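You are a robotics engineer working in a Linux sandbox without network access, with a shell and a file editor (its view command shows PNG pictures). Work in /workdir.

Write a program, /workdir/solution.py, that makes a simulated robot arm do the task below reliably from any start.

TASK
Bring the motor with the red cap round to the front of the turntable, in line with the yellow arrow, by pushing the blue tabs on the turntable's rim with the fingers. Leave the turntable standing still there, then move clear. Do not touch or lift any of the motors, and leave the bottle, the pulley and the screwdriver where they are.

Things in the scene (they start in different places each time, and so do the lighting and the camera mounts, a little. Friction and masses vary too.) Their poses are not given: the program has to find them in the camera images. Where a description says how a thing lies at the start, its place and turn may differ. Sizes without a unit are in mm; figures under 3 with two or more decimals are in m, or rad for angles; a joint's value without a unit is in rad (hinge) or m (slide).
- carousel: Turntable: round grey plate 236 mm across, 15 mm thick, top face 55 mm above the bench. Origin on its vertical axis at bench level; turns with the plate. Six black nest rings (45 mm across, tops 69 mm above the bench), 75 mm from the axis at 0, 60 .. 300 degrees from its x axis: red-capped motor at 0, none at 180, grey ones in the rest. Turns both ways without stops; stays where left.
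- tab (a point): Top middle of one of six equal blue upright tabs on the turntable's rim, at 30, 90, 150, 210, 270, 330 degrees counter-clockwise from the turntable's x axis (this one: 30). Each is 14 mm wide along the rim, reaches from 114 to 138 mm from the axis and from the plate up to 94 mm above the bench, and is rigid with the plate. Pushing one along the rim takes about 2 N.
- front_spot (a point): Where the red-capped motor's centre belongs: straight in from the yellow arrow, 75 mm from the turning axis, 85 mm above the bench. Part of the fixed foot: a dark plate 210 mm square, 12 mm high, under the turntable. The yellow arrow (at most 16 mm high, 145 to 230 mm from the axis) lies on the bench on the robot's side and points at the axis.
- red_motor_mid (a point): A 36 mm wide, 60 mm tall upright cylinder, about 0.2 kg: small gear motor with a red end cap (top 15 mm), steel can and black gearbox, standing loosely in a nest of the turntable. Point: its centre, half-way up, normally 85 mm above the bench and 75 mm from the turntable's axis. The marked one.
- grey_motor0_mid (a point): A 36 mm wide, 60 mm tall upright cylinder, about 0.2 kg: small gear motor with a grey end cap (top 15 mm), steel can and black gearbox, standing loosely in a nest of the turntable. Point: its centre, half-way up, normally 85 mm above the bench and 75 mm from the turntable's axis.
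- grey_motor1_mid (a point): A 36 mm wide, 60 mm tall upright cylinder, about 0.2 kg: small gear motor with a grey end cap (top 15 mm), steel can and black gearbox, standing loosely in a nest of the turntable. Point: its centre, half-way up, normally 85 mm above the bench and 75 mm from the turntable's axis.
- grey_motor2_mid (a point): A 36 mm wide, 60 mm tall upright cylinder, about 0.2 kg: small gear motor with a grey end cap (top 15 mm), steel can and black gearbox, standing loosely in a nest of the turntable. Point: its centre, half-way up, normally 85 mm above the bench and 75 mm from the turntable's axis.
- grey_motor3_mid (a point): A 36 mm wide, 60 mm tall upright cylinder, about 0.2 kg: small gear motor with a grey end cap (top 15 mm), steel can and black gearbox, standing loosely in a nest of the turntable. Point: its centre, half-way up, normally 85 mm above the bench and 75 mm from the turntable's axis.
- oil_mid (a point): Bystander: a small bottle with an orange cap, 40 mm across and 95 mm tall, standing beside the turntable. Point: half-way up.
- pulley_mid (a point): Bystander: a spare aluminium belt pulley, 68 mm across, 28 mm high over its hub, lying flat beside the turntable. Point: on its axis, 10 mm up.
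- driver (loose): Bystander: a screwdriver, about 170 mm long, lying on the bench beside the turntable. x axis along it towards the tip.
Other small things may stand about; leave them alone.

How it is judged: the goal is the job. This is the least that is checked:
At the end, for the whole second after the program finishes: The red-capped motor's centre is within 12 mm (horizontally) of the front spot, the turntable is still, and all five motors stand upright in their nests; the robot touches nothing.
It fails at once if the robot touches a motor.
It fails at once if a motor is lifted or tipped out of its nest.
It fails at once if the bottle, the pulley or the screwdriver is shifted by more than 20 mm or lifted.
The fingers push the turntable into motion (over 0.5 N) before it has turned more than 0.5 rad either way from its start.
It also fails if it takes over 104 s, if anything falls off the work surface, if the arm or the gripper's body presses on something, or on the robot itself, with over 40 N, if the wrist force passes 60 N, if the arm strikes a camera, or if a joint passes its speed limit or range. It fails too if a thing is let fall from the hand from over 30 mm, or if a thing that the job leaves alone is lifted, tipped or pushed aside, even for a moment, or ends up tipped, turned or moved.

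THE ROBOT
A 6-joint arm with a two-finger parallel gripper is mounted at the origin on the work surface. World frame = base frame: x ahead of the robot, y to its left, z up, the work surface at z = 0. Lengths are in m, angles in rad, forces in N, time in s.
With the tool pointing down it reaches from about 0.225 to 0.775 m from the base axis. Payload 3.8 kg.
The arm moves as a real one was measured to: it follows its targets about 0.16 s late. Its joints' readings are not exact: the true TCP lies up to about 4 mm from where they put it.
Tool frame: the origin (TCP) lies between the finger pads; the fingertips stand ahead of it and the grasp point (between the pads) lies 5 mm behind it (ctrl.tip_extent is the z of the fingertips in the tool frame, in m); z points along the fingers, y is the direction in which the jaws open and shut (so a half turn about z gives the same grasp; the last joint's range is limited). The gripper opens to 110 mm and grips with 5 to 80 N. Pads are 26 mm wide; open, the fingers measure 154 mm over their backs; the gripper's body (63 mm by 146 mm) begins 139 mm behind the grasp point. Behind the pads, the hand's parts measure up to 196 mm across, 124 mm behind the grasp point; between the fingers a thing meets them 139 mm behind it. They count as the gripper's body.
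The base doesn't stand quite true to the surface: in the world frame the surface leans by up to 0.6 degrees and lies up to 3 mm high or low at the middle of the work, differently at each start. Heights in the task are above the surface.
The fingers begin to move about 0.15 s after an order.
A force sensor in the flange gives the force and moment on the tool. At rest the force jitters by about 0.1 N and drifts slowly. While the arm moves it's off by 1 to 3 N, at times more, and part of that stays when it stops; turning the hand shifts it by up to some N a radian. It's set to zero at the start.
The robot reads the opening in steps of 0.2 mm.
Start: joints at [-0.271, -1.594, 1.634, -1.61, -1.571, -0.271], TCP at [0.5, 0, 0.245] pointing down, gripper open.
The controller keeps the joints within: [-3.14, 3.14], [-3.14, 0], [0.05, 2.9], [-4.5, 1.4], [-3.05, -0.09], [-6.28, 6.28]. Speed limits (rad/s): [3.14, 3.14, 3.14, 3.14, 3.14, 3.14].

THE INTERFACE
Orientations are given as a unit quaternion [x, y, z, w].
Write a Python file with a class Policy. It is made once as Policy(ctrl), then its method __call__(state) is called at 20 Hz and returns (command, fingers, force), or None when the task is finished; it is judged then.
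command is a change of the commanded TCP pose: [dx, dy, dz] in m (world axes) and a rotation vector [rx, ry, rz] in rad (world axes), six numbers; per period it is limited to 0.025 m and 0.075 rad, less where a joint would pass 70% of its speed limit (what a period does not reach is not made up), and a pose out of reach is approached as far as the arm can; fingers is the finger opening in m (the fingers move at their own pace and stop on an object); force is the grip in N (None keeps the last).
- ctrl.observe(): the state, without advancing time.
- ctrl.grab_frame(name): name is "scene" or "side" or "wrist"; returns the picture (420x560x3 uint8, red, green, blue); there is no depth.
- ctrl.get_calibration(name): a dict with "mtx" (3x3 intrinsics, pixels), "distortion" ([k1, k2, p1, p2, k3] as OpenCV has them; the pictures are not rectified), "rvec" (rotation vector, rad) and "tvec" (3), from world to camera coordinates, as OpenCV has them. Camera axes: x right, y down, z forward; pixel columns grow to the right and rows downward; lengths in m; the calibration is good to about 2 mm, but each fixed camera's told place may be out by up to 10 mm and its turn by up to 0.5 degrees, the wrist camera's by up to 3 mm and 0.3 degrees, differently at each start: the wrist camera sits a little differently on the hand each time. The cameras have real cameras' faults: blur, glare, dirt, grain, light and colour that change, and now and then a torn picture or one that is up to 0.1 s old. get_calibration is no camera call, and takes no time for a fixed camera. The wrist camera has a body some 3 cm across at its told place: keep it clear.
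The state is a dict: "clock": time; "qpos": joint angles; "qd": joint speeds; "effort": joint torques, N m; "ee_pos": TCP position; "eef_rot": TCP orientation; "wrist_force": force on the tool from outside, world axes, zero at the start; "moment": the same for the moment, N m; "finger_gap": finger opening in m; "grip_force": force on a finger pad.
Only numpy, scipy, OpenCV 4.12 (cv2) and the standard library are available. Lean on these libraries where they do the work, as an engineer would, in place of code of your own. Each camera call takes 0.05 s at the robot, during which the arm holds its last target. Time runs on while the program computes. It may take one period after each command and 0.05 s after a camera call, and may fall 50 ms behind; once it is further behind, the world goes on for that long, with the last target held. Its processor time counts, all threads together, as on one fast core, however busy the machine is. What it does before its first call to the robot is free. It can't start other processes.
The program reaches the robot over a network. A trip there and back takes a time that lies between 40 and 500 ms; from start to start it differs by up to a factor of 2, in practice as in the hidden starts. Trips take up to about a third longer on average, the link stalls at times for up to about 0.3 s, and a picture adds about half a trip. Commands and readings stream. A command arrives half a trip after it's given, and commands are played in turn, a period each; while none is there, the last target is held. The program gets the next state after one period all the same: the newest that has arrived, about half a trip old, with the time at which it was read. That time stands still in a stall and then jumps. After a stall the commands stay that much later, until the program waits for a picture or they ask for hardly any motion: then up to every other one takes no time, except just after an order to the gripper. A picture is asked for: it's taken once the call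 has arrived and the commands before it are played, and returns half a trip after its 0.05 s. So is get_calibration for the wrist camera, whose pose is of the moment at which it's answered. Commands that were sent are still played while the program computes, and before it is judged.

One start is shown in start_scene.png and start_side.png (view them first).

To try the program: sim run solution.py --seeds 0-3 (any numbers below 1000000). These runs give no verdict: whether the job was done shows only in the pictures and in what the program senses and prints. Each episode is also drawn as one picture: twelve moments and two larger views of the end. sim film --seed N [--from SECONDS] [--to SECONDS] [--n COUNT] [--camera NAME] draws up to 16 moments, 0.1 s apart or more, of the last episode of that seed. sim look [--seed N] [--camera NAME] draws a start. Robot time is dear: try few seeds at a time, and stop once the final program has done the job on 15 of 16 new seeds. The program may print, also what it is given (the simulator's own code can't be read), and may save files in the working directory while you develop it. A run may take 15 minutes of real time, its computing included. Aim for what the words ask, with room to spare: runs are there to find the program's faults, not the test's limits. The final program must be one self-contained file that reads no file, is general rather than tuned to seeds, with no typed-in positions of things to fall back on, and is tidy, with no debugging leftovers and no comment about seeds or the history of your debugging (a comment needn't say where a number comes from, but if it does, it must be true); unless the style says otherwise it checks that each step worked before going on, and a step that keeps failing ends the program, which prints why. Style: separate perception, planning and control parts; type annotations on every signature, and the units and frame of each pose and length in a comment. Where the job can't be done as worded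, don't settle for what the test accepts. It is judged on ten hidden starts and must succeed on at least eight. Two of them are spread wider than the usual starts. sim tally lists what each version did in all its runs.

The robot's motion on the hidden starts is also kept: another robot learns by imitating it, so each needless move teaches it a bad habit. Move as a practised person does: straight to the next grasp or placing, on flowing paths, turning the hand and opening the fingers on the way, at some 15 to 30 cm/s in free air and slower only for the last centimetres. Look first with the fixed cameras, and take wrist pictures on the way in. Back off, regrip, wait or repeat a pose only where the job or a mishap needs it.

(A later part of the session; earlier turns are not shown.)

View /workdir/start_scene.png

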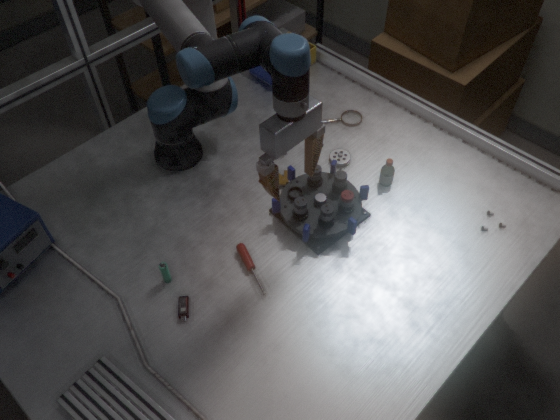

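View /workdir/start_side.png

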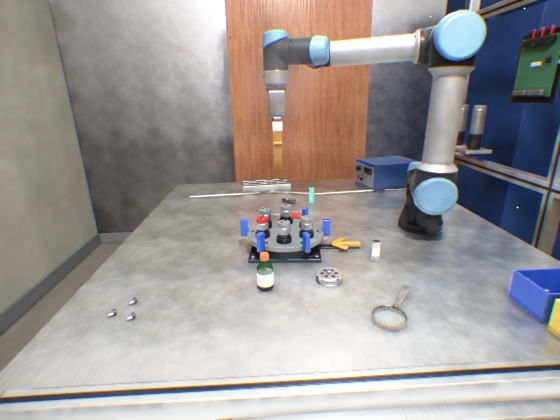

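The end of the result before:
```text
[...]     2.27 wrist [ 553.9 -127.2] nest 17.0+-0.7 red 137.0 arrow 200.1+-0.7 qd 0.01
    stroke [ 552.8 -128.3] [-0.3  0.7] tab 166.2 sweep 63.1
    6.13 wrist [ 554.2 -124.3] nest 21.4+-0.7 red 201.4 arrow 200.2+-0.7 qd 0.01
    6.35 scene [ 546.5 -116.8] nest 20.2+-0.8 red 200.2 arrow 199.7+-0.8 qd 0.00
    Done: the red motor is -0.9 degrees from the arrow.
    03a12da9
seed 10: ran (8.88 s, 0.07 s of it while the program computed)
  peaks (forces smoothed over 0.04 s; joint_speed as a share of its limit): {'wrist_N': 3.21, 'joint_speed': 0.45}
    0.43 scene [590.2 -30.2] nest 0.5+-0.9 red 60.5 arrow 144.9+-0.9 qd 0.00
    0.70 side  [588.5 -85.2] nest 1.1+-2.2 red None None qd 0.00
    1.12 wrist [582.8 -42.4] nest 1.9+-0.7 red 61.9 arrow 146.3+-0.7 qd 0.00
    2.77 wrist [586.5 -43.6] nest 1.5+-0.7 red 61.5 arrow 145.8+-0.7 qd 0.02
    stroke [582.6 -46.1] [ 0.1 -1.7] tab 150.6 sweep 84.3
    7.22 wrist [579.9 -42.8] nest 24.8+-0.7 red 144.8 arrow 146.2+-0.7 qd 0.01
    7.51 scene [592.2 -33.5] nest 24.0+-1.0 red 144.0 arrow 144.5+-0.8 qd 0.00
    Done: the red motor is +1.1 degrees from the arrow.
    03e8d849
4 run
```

```bash
cd /workdir; cat dbg.py > mishap.py; cat >> mishap.py <<'E'
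_look=Tracker.look; _n=[0]
def look(self,c,s):
    global FORCE_LIMIT, FINGER_BACK
    _n[0]+=1; t=_look(self,c,s)
    FORCE_LIMIT=2.5 if _n[0]==3 else 15.0
    FINGER_BACK=-0.012 if _n[0] in (4,5) else 0.0085
    return None if _n[0]==1 else t
Tracker.look=look
E
sim run mishap.py --seeds 6; cat solution.py; awk 'length>120' solution.py | wc -l
```

```text
seed 6: ran (19.52 s, 0.1 s of it while the program computed)
  peaks (forces smoothed over 0.04 s; joint_speed as a share of its limit): {'wrist_N': 5.72, 'joint_speed': 0.46}
  printed:
    0.28 scene [523.2  36.5] nest 9.6+-0.9 red 309.6 arrow 177.0+-0.9 qd 0.00
    0.48 side  [519.7  31. ] nest 9.4+-2.1 red 309.4 arrow 179.2+-2.2 qd 0.00
    0.68 wrist [519.3  32. ] nest 10.4+-0.7 red 310.4 arrow 177.9+-0.7 qd 0.00
    2.18 scene [522.6  37. ] nest 9.5+-0.8 red 309.5 arrow 176.9+-0.8 qd 0.01
    2.40 side  [519.5  31.5] nest 9.3+-2.1 red 309.3 arrow 178.5+-2.2 qd 0.00
    2.63 wrist [519.3  33.8] nest 10.4+-0.7 red 310.4 arrow 177.7+-0.8 qd 0.00
    4.37 wrist [519.   33.7] nest 10.5+-0.7 red 310.5 arrow 178.3+-0.7 qd 0.01
    stroke [519.8  33.1] [-0.   0.9] tab 219.6 sweep -132.4
    The hand met 5 N of resistance; lifting clear.
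    7.28 wrist [519.7  34.1] nest 2.3+-0.7 red 302.3 arrow 178.1+-0.7 qd 0.01
    7.48 scene [522.5  37.1] nest 1.7+-0.8 red 301.7 arrow 176.9+-0.9 qd 0.00
    8.57 wrist [520.1  33.8] nest 2.4+-0.7 red 302.4 arrow 178.1+-0.7 qd 0.00
    stroke [519.9  33.5] [-0.   1.2] tab 211.6 sweep -124.4
    13.53 wrist [522.8  30.5] nest 49.7+-0.7 red 169.7 arrow 177.7+-0.7 qd 0.02
    13.74 scene [524.   35.6] nest 48.9+-0.8 red 168.9 arrow 176.9+-0.8 qd 0.00
    15.12 wrist [522.8  31.3] nest 49.6+-0.7 red 169.6 arrow 177.7+-0.7 qd 0.00
    stroke [520.2  31.7] [-0.8 -0.3] tab 138.9 sweep 8.2
    17.91 wrist [521.9  32. ] nest 59.6+-0.7 red 179.6 arrow 177.5+-0.7 qd 0.02
    18.12 scene [523.1  36.1] nest 59.0+-0.9 red 179.0 arrow 176.9+-0.8 qd 0.00
    Done: the red motor is -1.8 degrees from the arrow.
    0466c106
seed 6 drawn, picture: /workdir/pics/film_28_6.png
1 run
"""Turn a turntable by its rim tabs until the red-capped motor faces the yellow arrow.

The shut fingers dip in behind one tab, sweep it along the rim in one arc and
lift away. Pictures taken before the stroke aim it; pictures after it check it.

Units are m, rad, s and N, and px in pictures. Positions are in the world frame
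(the robot's base) unless a comment says otherwise. A bearing is an angle about
the turntable's axis, counter-clockwise from world +x.
"""
from __future__ import annotations

from dataclasses import dataclass, replace
from itertools import product
from typing import Any, Callable, Generator, Iterable, Optional, Sequence

import cv2
import numpy as np
from scipy.ndimage import gaussian_filter1d
from scipy.optimize import least_squares
from scipy.spatial.transform import Rotation

Array = np.ndarray
State = dict[str, Any]

REACH = (0.26, 0.755)  # m from the base axis, kept inside the arm's limits

# The turntable: radii from its axis and heights above the bench, in m.
PITCH = np.pi / 3  # rad from one tab, or nest, to the next
TAB_BEARINGS = PITCH * (np.arange(6) + 0.5)  # rad from the red motor
TAB_RADIUS = 0.126  # to the middle of a tab
TAB_LENGTH = 0.024  # along the radius
TAB_WIDTH = 0.014  # along the rim
TAB_TOP = 0.094
PLATE_RADIUS = 0.118
PLATE_BOTTOM, PLATE_TOP = 0.040, 0.055
NEST_RADIUS = 0.075  # to the middle of a nest
MOTOR_RADIUS = 0.018  # from the motor's own axis
MOTOR_TOP = 0.115


class StepFailed(Exception):
    """A step of the job went wrong and cannot be put right."""


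def wrap(angle: float | Array, period: float = 2 * np.pi) -> float | Array:
    """The equivalent of an angle (rad) that lies within half a period of zero."""
    return (angle + period / 2) % period - period / 2


def heading(bearing: float | Array) -> Array:
    """Horizontal unit vectors (..., 2) along bearings (rad)."""
    return np.stack([np.cos(bearing), np.sin(bearing)], axis=-1)


def turned(angle: float) -> Array:
    """The matrix (2, 2) that turns horizontal vectors counter-clockwise by `angle` (rad)."""
    return np.column_stack([heading(angle), heading(angle + np.pi / 2)])


# --------------------------------------------------------------------------
# Perception
# --------------------------------------------------------------------------

def box(xs: Iterable[float], ys: Iterable[float], zs: Iterable[float]) -> Array:
    """The corners (n, 3) of a box, in the frame and unit of its limits."""
    return np.array(list(product(xs, ys, zs)))


def cylinder(radius: float, bottom: float, top: float) -> Array:
    """Points (n, 3) on both rims of a cylinder round the z axis, in m."""
    rim = radius * heading(np.linspace(0, 2 * np.pi, 24, endpoint=False))
    return np.array([(*xy, z) for xy in rim for z in (bottom, top)])


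def placed(shape: Array, origin: Sequence[float], turn: float) -> Array:
    """Points (..., 3) turned about z by `turn` (rad), then shifted to `origin` (m)."""
    c, s = np.cos(turn), np.sin(turn)
    return shape @ np.array([[c, s, 0], [-s, c, 0], [0, 0, 1]]) + origin


# Convex parts in the turntable's frame (x towards the red motor), in m.
TAB = box((-TAB_LENGTH / 2, TAB_LENGTH / 2), (-TAB_WIDTH / 2, TAB_WIDTH / 2), (PLATE_TOP, TAB_TOP))
TABS = np.array([placed(TAB + (TAB_RADIUS, 0, 0), (0, 0, 0), b) for b in TAB_BEARINGS])
NESTS = np.column_stack([NEST_RADIUS * heading(PITCH * np.arange(6)), np.zeros(6)])
MOTORS = np.array([cylinder(MOTOR_RADIUS, PLATE_TOP, MOTOR_TOP) + nest for nest in NESTS])
PLATE = cylinder(PLATE_RADIUS, PLATE_BOTTOM, PLATE_TOP)

# Convex parts of the arrow (origin on the turntable's axis, x out along the arrow), in m.
ARROW_HEIGHTS = (0.010, 0.016)
BARB = np.array([(x, y, z) for z in ARROW_HEIGHTS
                 for x, y in ((0.141, 0.005), (0.152, -0.006), (0.178, 0.039), (0.189, 0.028))])
ARROW = np.array([box((0.160, 0.230), (-0.010, 0.010), ARROW_HEIGHTS), BARB, BARB * (1, -1, 1)])

# A generous outline of one finger, in m: tool frame, but with y counted from its pad.
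FINGER = np.vstack([box((-0.016, 0.016), (-0.003, back), (z,))
                    for z, back in ((0.016, 0.004), (-0.025, 0.026), (-0.070, 0.042), (-0.140, 0.046))])

CAMERAS = ("scene", "side", "wrist")
# How far each camera may misjudge the turntable's place (m) and a bearing (rad), one sigma.
PLACE_SIGMA = {"scene": 0.010, "side": 0.025, "wrist": 0.0012}
BEARING_SIGMA = {"scene": np.radians(0.7), "side": np.radians(2.0), "wrist": np.radians(0.7)}
OFFSET_SIGMA = 0.0025  # m, of the hand from where its joints' readings put it
SURPRISE = 0.015  # m; a wrist picture that shifts the axis further is taken again
ROUGH, FINE = np.radians(3.0), np.radians(1.2)  # sigmas of bearing: enough to approach, to aim
MIN_COLOUR = 0.12  # weakest colour strength that is taken for paint


def hand_pose(state: State) -> Array:
    """The TCP's reported (x, y) in m, and the yaw of the tool's x axis in rad."""
    x_axis = Rotation.from_quat(state["eef_rot"]).apply((1, 0, 0))
    return np.append(state["ee_pos"][:2], np.arctan2(x_axis[1], x_axis[0]))


class Picture:
    """One rectified picture: where it is blue, red and yellow, and how the world maps into it."""

    def __init__(self, camera: str, image: Array, calibration: dict[str, Array],
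                 extrinsic: Array, state: State) -> None:
        """`extrinsic` (4, 4) takes world to camera coordinates, in m."""
        intrinsic = np.asarray(calibration["mtx"])
        self.camera = camera
        self.hand = hand_pose(state)
        self.shape = image.shape[:2]
        self.focal_length = intrinsic[0, 0]  # px
        self.projection = intrinsic @ extrinsic[:3]
        self.eye = np.linalg.inv(extrinsic)[:3, 3]
        image = cv2.undistort(image, intrinsic, np.asarray(calibration["distortion"]))
        self.fingers = self.silhouette(self._finger_shapes(state), grow=3)
        self.blue, self.red, self.yellow = (c * ~self.fingers for c in self._colours(image))

    @staticmethod
    def _finger_shapes(state: State) -> list[Array]:
        """Both fingers' outlines, in m."""
        finger = FINGER + (0, state["finger_gap"] / 2, 0)
        tool = Rotation.from_quat(state["eef_rot"])
        return [tool.apply(finger * (1, side, 1)) + state["ee_pos"] for side in (1, -1)]

    @staticmethod
    def _colours(image: Array) -> tuple[Array, Array, Array]:
        """Blue, red and yellow strength (0 for grey, up to 1), balanced on the grey bench."""
        rgb = cv2.GaussianBlur(image.astype(np.float32), (0, 0), 0.7)
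        veil = np.percentile(rgb[10:-10:3, 10:-10:3, 1], 0.5)  # glare lifts even the darkest parts
        rgb = np.maximum(rgb - max(veil - 15, 0), 0).astype(np.float32)
        sample = rgb[::6, ::6].reshape(-1, 3)
        low, high = sample.min(axis=1), sample.max(axis=1)
        grey = sample[(low > 20) & (high < 240) & (low > 0.6 * high)]
        if len(grey):
            rgb /= np.median(grey / grey.mean(axis=1, keepdims=True), axis=0)
        r, g, b = cv2.split(rgb)
        brightness = np.maximum(np.maximum(r, g), b) + 15
        blue = b - np.maximum(r, g)
        red = r - g - 2 * np.maximum(g - b, 0)
        yellow = g - b - np.maximum(np.abs(r - g) - 0.6 * (g - b), 0)
        return blue / brightness, red / brightness, yellow / brightness

    def project(self, points: Array) -> Array:
        """Pixels (..., 2) of world points (..., 3)."""
        h = points @ self.projection[:, :3].T + self.projection[:, 3]
        return h[..., :2] / np.maximum(h[..., 2:], 0.01)

    def pixel_width(self, point: Array) -> float:
        """The width (m) that one pixel covers at a world point."""
        return float(np.linalg.norm(point - self.eye) / self.focal_length)

    def silhouette(self, parts: Iterable[Array], grow: int = 0) -> Array:
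        """The mask covered by convex parts (world points), widened by `grow` px."""
        mask = np.zeros(self.shape, np.uint8)
        for part in parts:
            hull = cv2.convexHull(np.rint(self.project(part)).astype(np.int32))
            cv2.fillConvexPoly(mask, hull, 1)
            if grow:
                cv2.polylines(mask, [hull], True, 1, 2 * grow)
        return mask.view(bool)

    def distance(self, pixels: Array, parts: Iterable[Array]) -> Array:
        """How far (px) pixels lie outside the outline of convex parts; negative inside."""
        distances = []
        for part in parts:
            corners = self.project(part)
            hull = corners[cv2.convexHull(corners.astype(np.float32), returnPoints=False)[:, 0]]
            normals = (np.roll(hull, -1, axis=0) - hull)[:, ::-1] * (1, -1)
            normals /= np.linalg.norm(normals, axis=1, keepdims=True)
            distances.append((pixels @ normals.T - (hull * normals).sum(axis=1)).max(axis=1))
        return np.min(distances, axis=0)

    def outline(self, colour: Array, parts: Sequence[Array], hidden: Array) -> Array:
        """Edge points (n, 2), about 1 px apart, of the patch of colour where `parts` should be."""
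        zoom = 3
        inside = self.silhouette(parts) & ~hidden
        strength = np.percentile(colour[inside], 75) if inside.sum() >= 12 else 0.0
        if strength < MIN_COLOUR:
            return np.empty((0, 2))
        x, y, w, h = cv2.boundingRect(self.silhouette(parts, grow=7).view(np.uint8))
        patch = cv2.resize(colour[y:y + h, x:x + w], None, fx=zoom, fy=zoom)
        contours, _ = cv2.findContours((patch > strength / 2).view(np.uint8),
                                       cv2.RETR_EXTERNAL, cv2.CHAIN_APPROX_NONE)
        contours = [c[::zoom, 0] for c in contours if len(c) > 10 * zoom]
        if not contours:
            return np.empty((0, 2))
        local = (np.vstack(contours) + 0.5) / zoom - 0.5
        points = local[((local > 1) & (local < (w - 2, h - 2))).all(axis=1)] + (x, y)
        columns, rows = np.rint(points).astype(int).T
        doubtful = cv2.dilate(hidden.view(np.uint8), np.ones((3, 3), np.uint8))
        return points[doubtful[rows, columns] == 0]


@dataclass(frozen=True)
class Bearing:
    """A measured bearing and its standard deviation, in rad."""
    value: float
    sigma: float


@dataclass(frozen=True)
class Sighting:
    """What one picture shows of the turntable."""
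    camera: str
    hand: Array  # the TCP's (x, y) in m and its yaw in rad when the picture was taken
    centre: Array  # (x, y) of the axis, m
    nest: Bearing  # of any one nest: known only up to a multiple of PITCH
    red: Optional[float]  # bearing of the red motor, rad; None if it is not in sight
    arrow: Optional[Bearing]  # None if it is not in sight

    def untwisted(self, twist: float) -> Sighting:
        """This sighting put right for a hand that makes its camera see all `twist` rad too far round."""
        if self.camera != "wrist":
            return self
        return replace(self, centre=self.hand[:2] + turned(-twist) @ (self.centre - self.hand[:2]),
                       nest=replace(self.nest, value=self.nest.value - twist),
                       arrow=self.arrow and replace(self.arrow, value=self.arrow.value - twist))


@dataclass(frozen=True)
class Turntable:
    """The turntable as all pictures together show it."""
    centre: Array  # (x, y) of the axis, m
    offset: Array  # reported less true place of the hand, m, along and across (to the left of) its yaw
    red: float  # bearing of the red motor, rad
    arrow: float  # bearing of the arrow, rad
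    sigma: float  # standard deviation of the less certain of the two, rad

    @property
    def error(self) -> float:
        """The shortest turn (rad, counter-clockwise) that brings the red motor to the arrow."""
        return float(wrap(self.arrow - self.red))


def search_tabs(picture: Picture, around: Array, span: float) -> tuple[Array, float]:
    """Rough centre (x, y; m) and nest bearing (rad) of the ring of tabs, within `span` m of `around`."""
    cell = 0.003  # m per cell of a map seen from above
    border = round(TAB_RADIUS / cell) + 1
    size = 2 * round(span / cell) + 1
    corner = around - cell * (size // 2 + border)
    map_to_world = np.array([[cell, 0, corner[0]], [0, cell, corner[1]],
                             [0, 0, (PLATE_TOP + TAB_TOP) / 2], [0, 0, 1]])
    blue = cv2.warpPerspective(np.clip(picture.blue, 0, 0.3), picture.projection @ map_to_world,
                               (size + 2 * border,) * 2, flags=cv2.INTER_LINEAR | cv2.WARP_INVERSE_MAP)
    spots = np.maximum(cv2.GaussianBlur(blue, (0, 0), 2) - cv2.blur(blue, (19, 19)), 0)
    best = (-1.0, around, 0.0)
    for turn in np.arange(0, PITCH, np.radians(2)):
        offsets = np.rint(border + TAB_RADIUS / cell * heading(turn + TAB_BEARINGS)).astype(int)
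        score = sum(spots[j:j + size, i:i + size] for i, j in offsets)
        _, peak, _, where = cv2.minMaxLoc(score)
        if peak > best[0]:
            best = (peak, corner + cell * (np.array(where) + border), turn)
    return best[1], best[2]


def fit_outline(misfit: Callable[[Array], Array], guess: Array, pixel: float) -> Optional[tuple[Array, Array]]:
    """Robustly fit parameters to edge misfits (px): their values and sigmas, or None for a bad fit.

    `pixel` is the width (m) that one pixel covers. Blur makes a patch of colour swell
    or shrink evenly, so that amount is fitted too.
< truncated lines 300-435 >
...a: str) -> Array:
        """World to camera coordinates (4, 4), in m, as calibrated."""
        told = self._calibration[camera]
        return self._transform(Rotation.from_rotvec(np.ravel(told["rvec"])), np.ravel(told["tvec"]))

    def _tool_pose(self, state: State) -> Array:
        """Tool to world coordinates (4, 4), in m."""
        return self._transform(Rotation.from_quat(state["eef_rot"]), state["ee_pos"])

    @staticmethod
    def _transform(rotation: Rotation, shift: Array) -> Array:
        """A homogeneous transform (4, 4); `shift` in m."""
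        matrix = np.eye(4)
        matrix[:3, :3], matrix[:3, 3] = rotation.as_matrix(), shift
        return matrix

    def new_round(self) -> None:
        """The plate has been pushed: earlier pictures now tell only of the axis and the arrow."""
        self._rounds.append([])

    def look(self, cameras: Sequence[str], sigma: float) -> Optional[Turntable]:
        """Take pictures with `cameras`, and a few more while bearings are less sure than `sigma` (rad).

        None if the turntable's pose stays in doubt.
        """
        for camera in cameras:
            if not self._take(camera) and camera == "wrist":
                self._take(camera)  # only this camera places the axis finely
        table = self._estimate()
        for camera in CAMERAS:
            if table is not None and table.sigma <= sigma:
                break
            self._take(camera)
            table = self._estimate()
        return table if table is not None and table.sigma <= ROUGH else None

    def _take(self, camera: str) -> bool:
        """Take one picture and keep its sighting; False if it gives none, or a surprising one."""
        image = self._ctrl.grab_frame(camera)
        state = self._ctrl.observe()
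        if camera == "wrist":
            extrinsic = self._mount @ np.linalg.inv(self._tool_pose(state))
        else:
            extrinsic = self._told_extrinsic(camera)
        picture = Picture(camera, image, self._calibration[camera], extrinsic, state)
        earlier = [s for sightings in self._rounds for s in sightings]
        expected = locate_axis(earlier)[0] if earlier else None
        sighting = sight(picture, expected)
        if sighting is None:
            return False
        self._rounds[-1].append(sighting)
        return expected is None or np.linalg.norm(sighting.centre - expected) < SURPRISE

    def _twist(self) -> float:
        """How much further round (rad) the wrist camera sees things than the scene camera does."""
        gaps = [wrap(a.nest.value - b.nest.value, PITCH) for sightings in self._rounds
                for a, b in product(sightings, repeat=2) if (a.camera, b.camera) == ("wrist", "scene")]
        gaps = [gap for gap in gaps if abs(gap) < ROUGH]
        return float(np.mean(gaps)) if gaps else 0.0

    def _estimate(self) -> Optional[Turntable]:
        """All sightings merged, or None while the red cap or the arrow is in doubt."""
        twist = self._twist()
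        every = [s.untwisted(twist) for sightings in self._rounds for s in sightings]
        fresh = [s.untwisted(twist) for s in self._rounds[-1]]
        arrows = [s.arrow for s in every if s.arrow is not None]
        reds = [Bearing(s.red, PITCH / 12) for s in fresh if s.red is not None]
        if not arrows or not reds:
            return None
        arrow, red = merge(arrows, 2 * np.pi), merge(reds, 2 * np.pi)
        nest = merge([s.nest for s in fresh], PITCH)
        if np.isinf(red.sigma):
            return None
        return Turntable(*locate_axis(every), red.value + wrap(nest.value - red.value, PITCH),
                         arrow.value, max(arrow.sigma, nest.sigma))


# --------------------------------------------------------------------------
# Planning
# --------------------------------------------------------------------------
# A pose is (x, y, z, yaw): the fingertips' place in m and the bearing of the
# tool's x axis in rad, with the tool pointing straight down. At the rim that
# axis points outwards, so the back of a finger faces the tab squarely and the
# wrist camera is over the plate. Yaw is not wrapped; it is pi at the start.

PERIOD = 0.05  # s between commands
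PUSH_RADIUS = 0.128  # m from the turntable's axis to the fingers' middle
PUSH_HEIGHT = 0.074  # m, fingertips as a push ends: between the plate's top and the tabs' tops
CLIMB = 0.015  # m of rise per m pushed, so the tapered fingers never wedge down on the tab
HOVER_HEIGHT = 0.160  # m, fingertips: above the motors and the bottle
CLEAR_HEIGHT = 0.200  # m, fingertips: where a stroke ends
SURVEY_HEIGHT = 0.330  # m, fingertips: out of the fixed cameras' way
FINGER_BACK = 0.0085  # m by which the shut fingers' middle trails the face of a pushed tab
RUN_UP = 0.035  # m along the rim, from above the dip to the tab
AIR_SPEED, DIP_SPEED, PUSH_SPEED, TOUCH_SPEED = 0.25, 0.17, 0.12, 0.05  # m/s
YAW_SPEED = 1.3  # rad/s
BLEND = 0.11  # s, sigma of the smoothing that rounds corners and changes of speed
SETTLE = 0.15  # s at the end of a path for the arm to catch up before a picture


@dataclass(frozen=True)
class Stroke:
    """One push of one tab along the rim."""
    centre: Array  # (x, y) of the axis, m
    offset: Array  # of the hand, m, as in Turntable
    tab: float  # bearing of the tab before the push, rad, not wrapped
    sweep: float  # the turn it is given, rad, counter-clockwise

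    def pose(self, advance: float, height: float) -> Array:
        """The pose `advance` m along the rim past first touch, with the fingertips at `height` m."""
        travel = (advance - TAB_WIDTH / 2 - FINGER_BACK) / PUSH_RADIUS
        bearing = self.tab + np.copysign(1, self.sweep) * travel
        return np.array([*(self.centre + turned(bearing) @ (self.offset + (PUSH_RADIUS, 0))), height, bearing])

    def push_pose(self, advance: float) -> Array:
        """The pose `advance` m along the rim past first touch, down among the tabs."""
        return self.pose(advance, PUSH_HEIGHT - CLIMB * (self.length - advance))

    @property
    def length(self) -> float:
        """How far (m) the fingers travel in touch with the tab."""
        return abs(self.sweep) * PUSH_RADIUS

    @property
    def hover(self) -> Array:
        """The pose from which the fingers dip in behind the tab."""
        return self.pose(-RUN_UP, HOVER_HEIGHT)


def within_reach(stroke: Stroke) -> Optional[Stroke]:
    """As much of a stroke as the arm can reach, or None if it cannot start it."""
    for advance in np.arange(-RUN_UP, stroke.length, 0.005):
        if not REACH[0] <= np.linalg.norm(stroke.push_pose(advance)[:2]) <= REACH[1]:
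            if advance <= 0.005:
                return None
            return replace(stroke, sweep=np.copysign(advance / PUSH_RADIUS, stroke.sweep))
    return stroke


def choose_stroke(table: Turntable, yaw: float) -> Stroke:
    """The stroke that does most of the turn, starting near the hand's `yaw` (rad), on the robot's side."""
    near_side = np.pi + np.arctan2(table.centre[1], table.centre[0])
    tabs = near_side + wrap(table.red + TAB_BEARINGS - near_side)
    strokes = [within_reach(Stroke(table.centre, table.offset, tab, table.error)) for tab in tabs]
    strokes = [s for s in strokes if s is not None]
    if not strokes:
        raise StepFailed("no tab is within reach")
    return min(strokes, key=lambda s: (-abs(s.sweep),
                                       (s.hover[3] - yaw) ** 2 + 0.5 * (s.tab + s.sweep - near_side) ** 2))


def refine_stroke(stroke: Stroke, before: Turntable, after: Turntable) -> Optional[Stroke]:
    """The same push, corrected by a closer look; None if that has changed too much to go on with it."""
    refined = Stroke(after.centre, after.offset, stroke.tab + wrap(after.red - before.red),
                     stroke.sweep + wrap(after.error - before.error))
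    shift = np.linalg.norm(refined.hover[:2] - stroke.hover[:2])
    return refined if shift < 0.03 and abs(refined.length - stroke.length) < 0.02 else None


def survey_pose(pose: Array) -> Array:
    """A pose above `pose` and nearer the base, where the hand hides less of the turntable."""
    distance = np.linalg.norm(pose[:2])
    return np.array([*(pose[:2] * max(distance - 0.08, REACH[0]) / distance), SURVEY_HEIGHT, pose[3]])


def leg_time(start: Array, end: Array, speed: float) -> float:
    """The time (s) from one pose to another at `speed` (m/s), unless the hand's turn takes longer."""
    return max(np.linalg.norm(end[:3] - start[:3]) / speed, abs(end[3] - start[3]) / YAW_SPEED, 1e-3)


def smooth_path(poses: Sequence[Array], durations: Sequence[float]) -> Array:
    """One pose per period along straight legs of the given durations (s), smoothed from rest to rest."""
    knots = np.concatenate([[0], np.cumsum(durations)])
    times = np.arange(-1.5 * BLEND, knots[-1] + 3 * BLEND + SETTLE, PERIOD)
    path = np.column_stack([np.interp(times, knots, axis) for axis in np.transpose(poses)])
    return gaussian_filter1d(path, BLEND / PERIOD, axis=0, mode="nearest", truncate=3)


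def line_path(start: Array, end: Array, speed: float) -> Array:
    """A straight move between two poses at `speed` (m/s)."""
    return smooth_path([start, end], [leg_time(start, end, speed)])


def stroke_path(start: Array, stroke: Stroke) -> Array:
    """From the pose `start`: dip in, meet the tab gently, sweep it round, ease to a stop and lift away."""
    gentle = 0.006  # m at either end of the push that are taken slowly
    marks = np.unique([*np.arange(0, stroke.length, gentle / 2), stroke.length])
    legs = [(stroke.push_pose(-RUN_UP / 2), DIP_SPEED)]
    legs += [(stroke.push_pose(mark), PUSH_SPEED if gentle < mark < stroke.length - gentle else TOUCH_SPEED)
             for mark in marks]
    poses = [start] + [pose for pose, _ in legs]
    durations = [leg_time(origin, pose, speed) for origin, (pose, speed) in zip(poses, legs)]
    clear = stroke.pose(stroke.length - 0.015, CLEAR_HEIGHT)
    # Holding the last pose briefly keeps the smoothing from cutting the push short.
    return smooth_path(poses + [poses[-1], clear], durations + [2 * BLEND, leg_time(poses[-1], clear, AIR_SPEED)])


# --------------------------------------------------------------------------
# Control
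# --------------------------------------------------------------------------

Command = tuple[list[float], float, float]

TOLERANCE = np.radians(4.0)  # of the red motor's bearing: 5 mm at the nest
MAX_STROKES = 4
FORCE_LIMIT = 15.0  # N of sudden change in the wrist force; a tab needs about 2 N
DRIFT_TIME = 1.0  # s; slower changes of the force come from turning the hand
GRIP = 20.0  # N, holds the fingers shut


class Policy:
    """Looks, pushes a tab round, looks again, and repeats only if the motor is not at the arrow."""

    def __init__(self, ctrl: Any) -> None:
        cv2.setNumThreads(1)
        self._ctrl = ctrl
        self._state: State = ctrl.observe()
        x, y, yaw = hand_pose(self._state)
        tip_height = self._state["ee_pos"][2] - ctrl.tip_extent
        self._target = np.array([x, y, tip_height, yaw % (2 * np.pi)])  # the pose last commanded
        self._job = self._run()

    def __call__(self, state: State) -> Optional[Command]:
        self._state = state
        try:
            return next(self._job, None)
        except StepFailed as failure:
            print(f"Giving up: {failure}.")
            return None

    def _run(self) -> Generator[Command, None, None]:
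        """The whole job, one command per period."""
        tracker = Tracker(self._ctrl)
        table = yield from self._survey(tracker, CAMERAS, ROUGH)
        for _ in range(MAX_STROKES):
            if abs(table.error) <= TOLERANCE:
                break
            yield from self._push(tracker, table)
            tracker.new_round()
            table = yield from self._survey(tracker, ("wrist", "scene"), FINE)
        if abs(table.error) > TOLERANCE:
            raise StepFailed(f"after {MAX_STROKES} tries the red motor is still "
                             f"{np.degrees(table.error):+.1f} degrees from the arrow")
        print(f"Done: the red motor is {np.degrees(table.error):+.1f} degrees from the arrow.")

    def _survey(self, tracker: Tracker, cameras: Sequence[str], sigma: float) -> Generator[Command, None, Turntable]:
        """Find the turntable's pose, drawing the hand back only if the view from here will not do."""
        table = tracker.look(cameras, sigma)
        if table is None:
            yield from self._move(line_path(self._target, survey_pose(self._target), AIR_SPEED))
            table = tracker.look(CAMERAS, sigma)
        if table is None:
            raise StepFailed("the pictures do not show the tabs, the red cap and the arrow clearly")
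        return table

    def _push(self, tracker: Tracker, table: Turntable) -> Generator[Command, None, None]:
        """Go to a tab, aim with a wrist picture on the way in, and push; break off if anything is amiss."""
        stroke = choose_stroke(table, self._target[3])
        if not (yield from self._move(line_path(self._target, stroke.hover, AIR_SPEED))):
            return
        closer = tracker.look(("wrist",), FINE)
        self._check_arrival()
        aimed = closer and refine_stroke(stroke, table, closer)
        if aimed is None:
            print("The close look does not bear out the plan; planning again.")
            return
        yield from self._move(stroke_path(self._target, aimed))

    def _move(self, path: Array) -> Generator[Command, None, bool]:
        """Follow a path of poses. If the hand meets something, lift clear and return False."""
        resting = np.array(self._state["wrist_force"])
        for pose in path:
            excess = self._state["wrist_force"] - resting
            resting += PERIOD / DRIFT_TIME * excess
            if np.linalg.norm(excess) > FORCE_LIMIT:
                print(f"The hand met {np.linalg.norm(excess):.0f} N of resistance; lifting clear.")
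                clear = self._target.copy()
                clear[2] = max(clear[2], CLEAR_HEIGHT)
                for retreat in line_path(self._target, clear, DIP_SPEED):
                    yield self._command(retreat)
                return False
            yield self._command(pose)
        return True

    def _check_arrival(self) -> None:
        """Make sure that the arm, now at rest, stands where it was sent."""
        x, y, yaw = hand_pose(self._ctrl.observe())
        gap = np.linalg.norm(self._target[:2] - (x, y))
        if gap > 0.010 or abs(wrap(self._target[3] - yaw)) > 0.15:
            raise StepFailed("the arm did not reach its place above the tab")

    def _command(self, pose: Array) -> Command:
        """The command that moves the target to `pose`, with the fingers shut."""
        dx, dy, dz, turn = pose - self._target
        self._target = pose
        return [dx, dy, dz, 0.0, 0.0, turn], 0.0, GRIP
0
```

```bash
cd /workdir; sed -i 's/so the tapered fingers never wedge down on the tab/so the tapered fingers do not wedge down on the tab/' solution.py plan.py; sim run solution.py --seeds 500-507 | grep -v printed
```

```text
seed 500: ran (8.4 s, 0.06 s of it while the program computed)
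  peaks (forces smoothed over 0.04 s; joint_speed as a share of its limit): {'wrist_N': 3.73, 'joint_speed': 0.48}
    Done: the red motor is -1.4 degrees from the arrow.
seed 501: ran (8.67 s, 0.22 s of it while the program computed)
  peaks (forces smoothed over 0.04 s; joint_speed as a share of its limit): {'wrist_N': 3.22, 'joint_speed': 0.39}
    Done: the red motor is +0.4 degrees from the arrow.
seed 502: ran (7.87 s, 0.12 s of it while the program computed)
  peaks (forces smoothed over 0.04 s; joint_speed as a share of its limit): {'wrist_N': 3.1, 'joint_speed': 0.37}
    Done: the red motor is -0.1 degrees from the arrow.
seed 503: ran (9.1 s)
  peaks (forces smoothed over 0.04 s; joint_speed as a share of its limit): {'wrist_N': 3.53, 'joint_speed': 0.4}
    Done: the red motor is -0.2 degrees from the arrow.
seed 504: ran (7.08 s, 0.15 s of it while the program computed)
  peaks (forces smoothed over 0.04 s; joint_speed as a share of its limit): {'wrist_N': 3.05, 'joint_speed': 0.35}
    Done: the red motor is +1.2 degrees from the arrow.
seed 505: ran (9.83 s, 0.28 s of it while the program computed)
  peaks (forces smoothed over 0.04 s; joint_speed as a share of its limit): {'wrist_N': 3.03, 'joint_speed': 0.38}
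    Done: the red motor is -0.5 degrees from the arrow.
seed 506: ran (9.15 s, 0.1 s of it while the program computed)
  peaks (forces smoothed over 0.04 s; joint_speed as a share of its limit): {'wrist_N': 3.39, 'joint_speed': 0.48}
    Done: the red motor is -0.3 degrees from the arrow.
seed 507: ran (8.19 s, 0.12 s of it while the program computed)
  peaks (forces smoothed over 0.04 s; joint_speed as a share of its limit): {'wrist_N': 2.95, 'joint_speed': 0.39}
    Done: the red motor is -1.5 degrees from the arrow.
seed 500 drawn, picture: /workdir/pics/film_36_500.png
seed 501 drawn, picture: /workdir/pics/film_36_501.png
seed 502 drawn, picture: /workdir/pics/film_36_502.png
seed 503 drawn, picture: /workdir/pics/film_36_503.png
seed 504 drawn, picture: /workdir/pics/film_36_504.png
seed 505 drawn, picture: /workdir/pics/film_36_505.png
seed 506 drawn, picture: /workdir/pics/film_36_506.png
seed 507 drawn, picture: /workdir/pics/film_36_507.png
8 run
```

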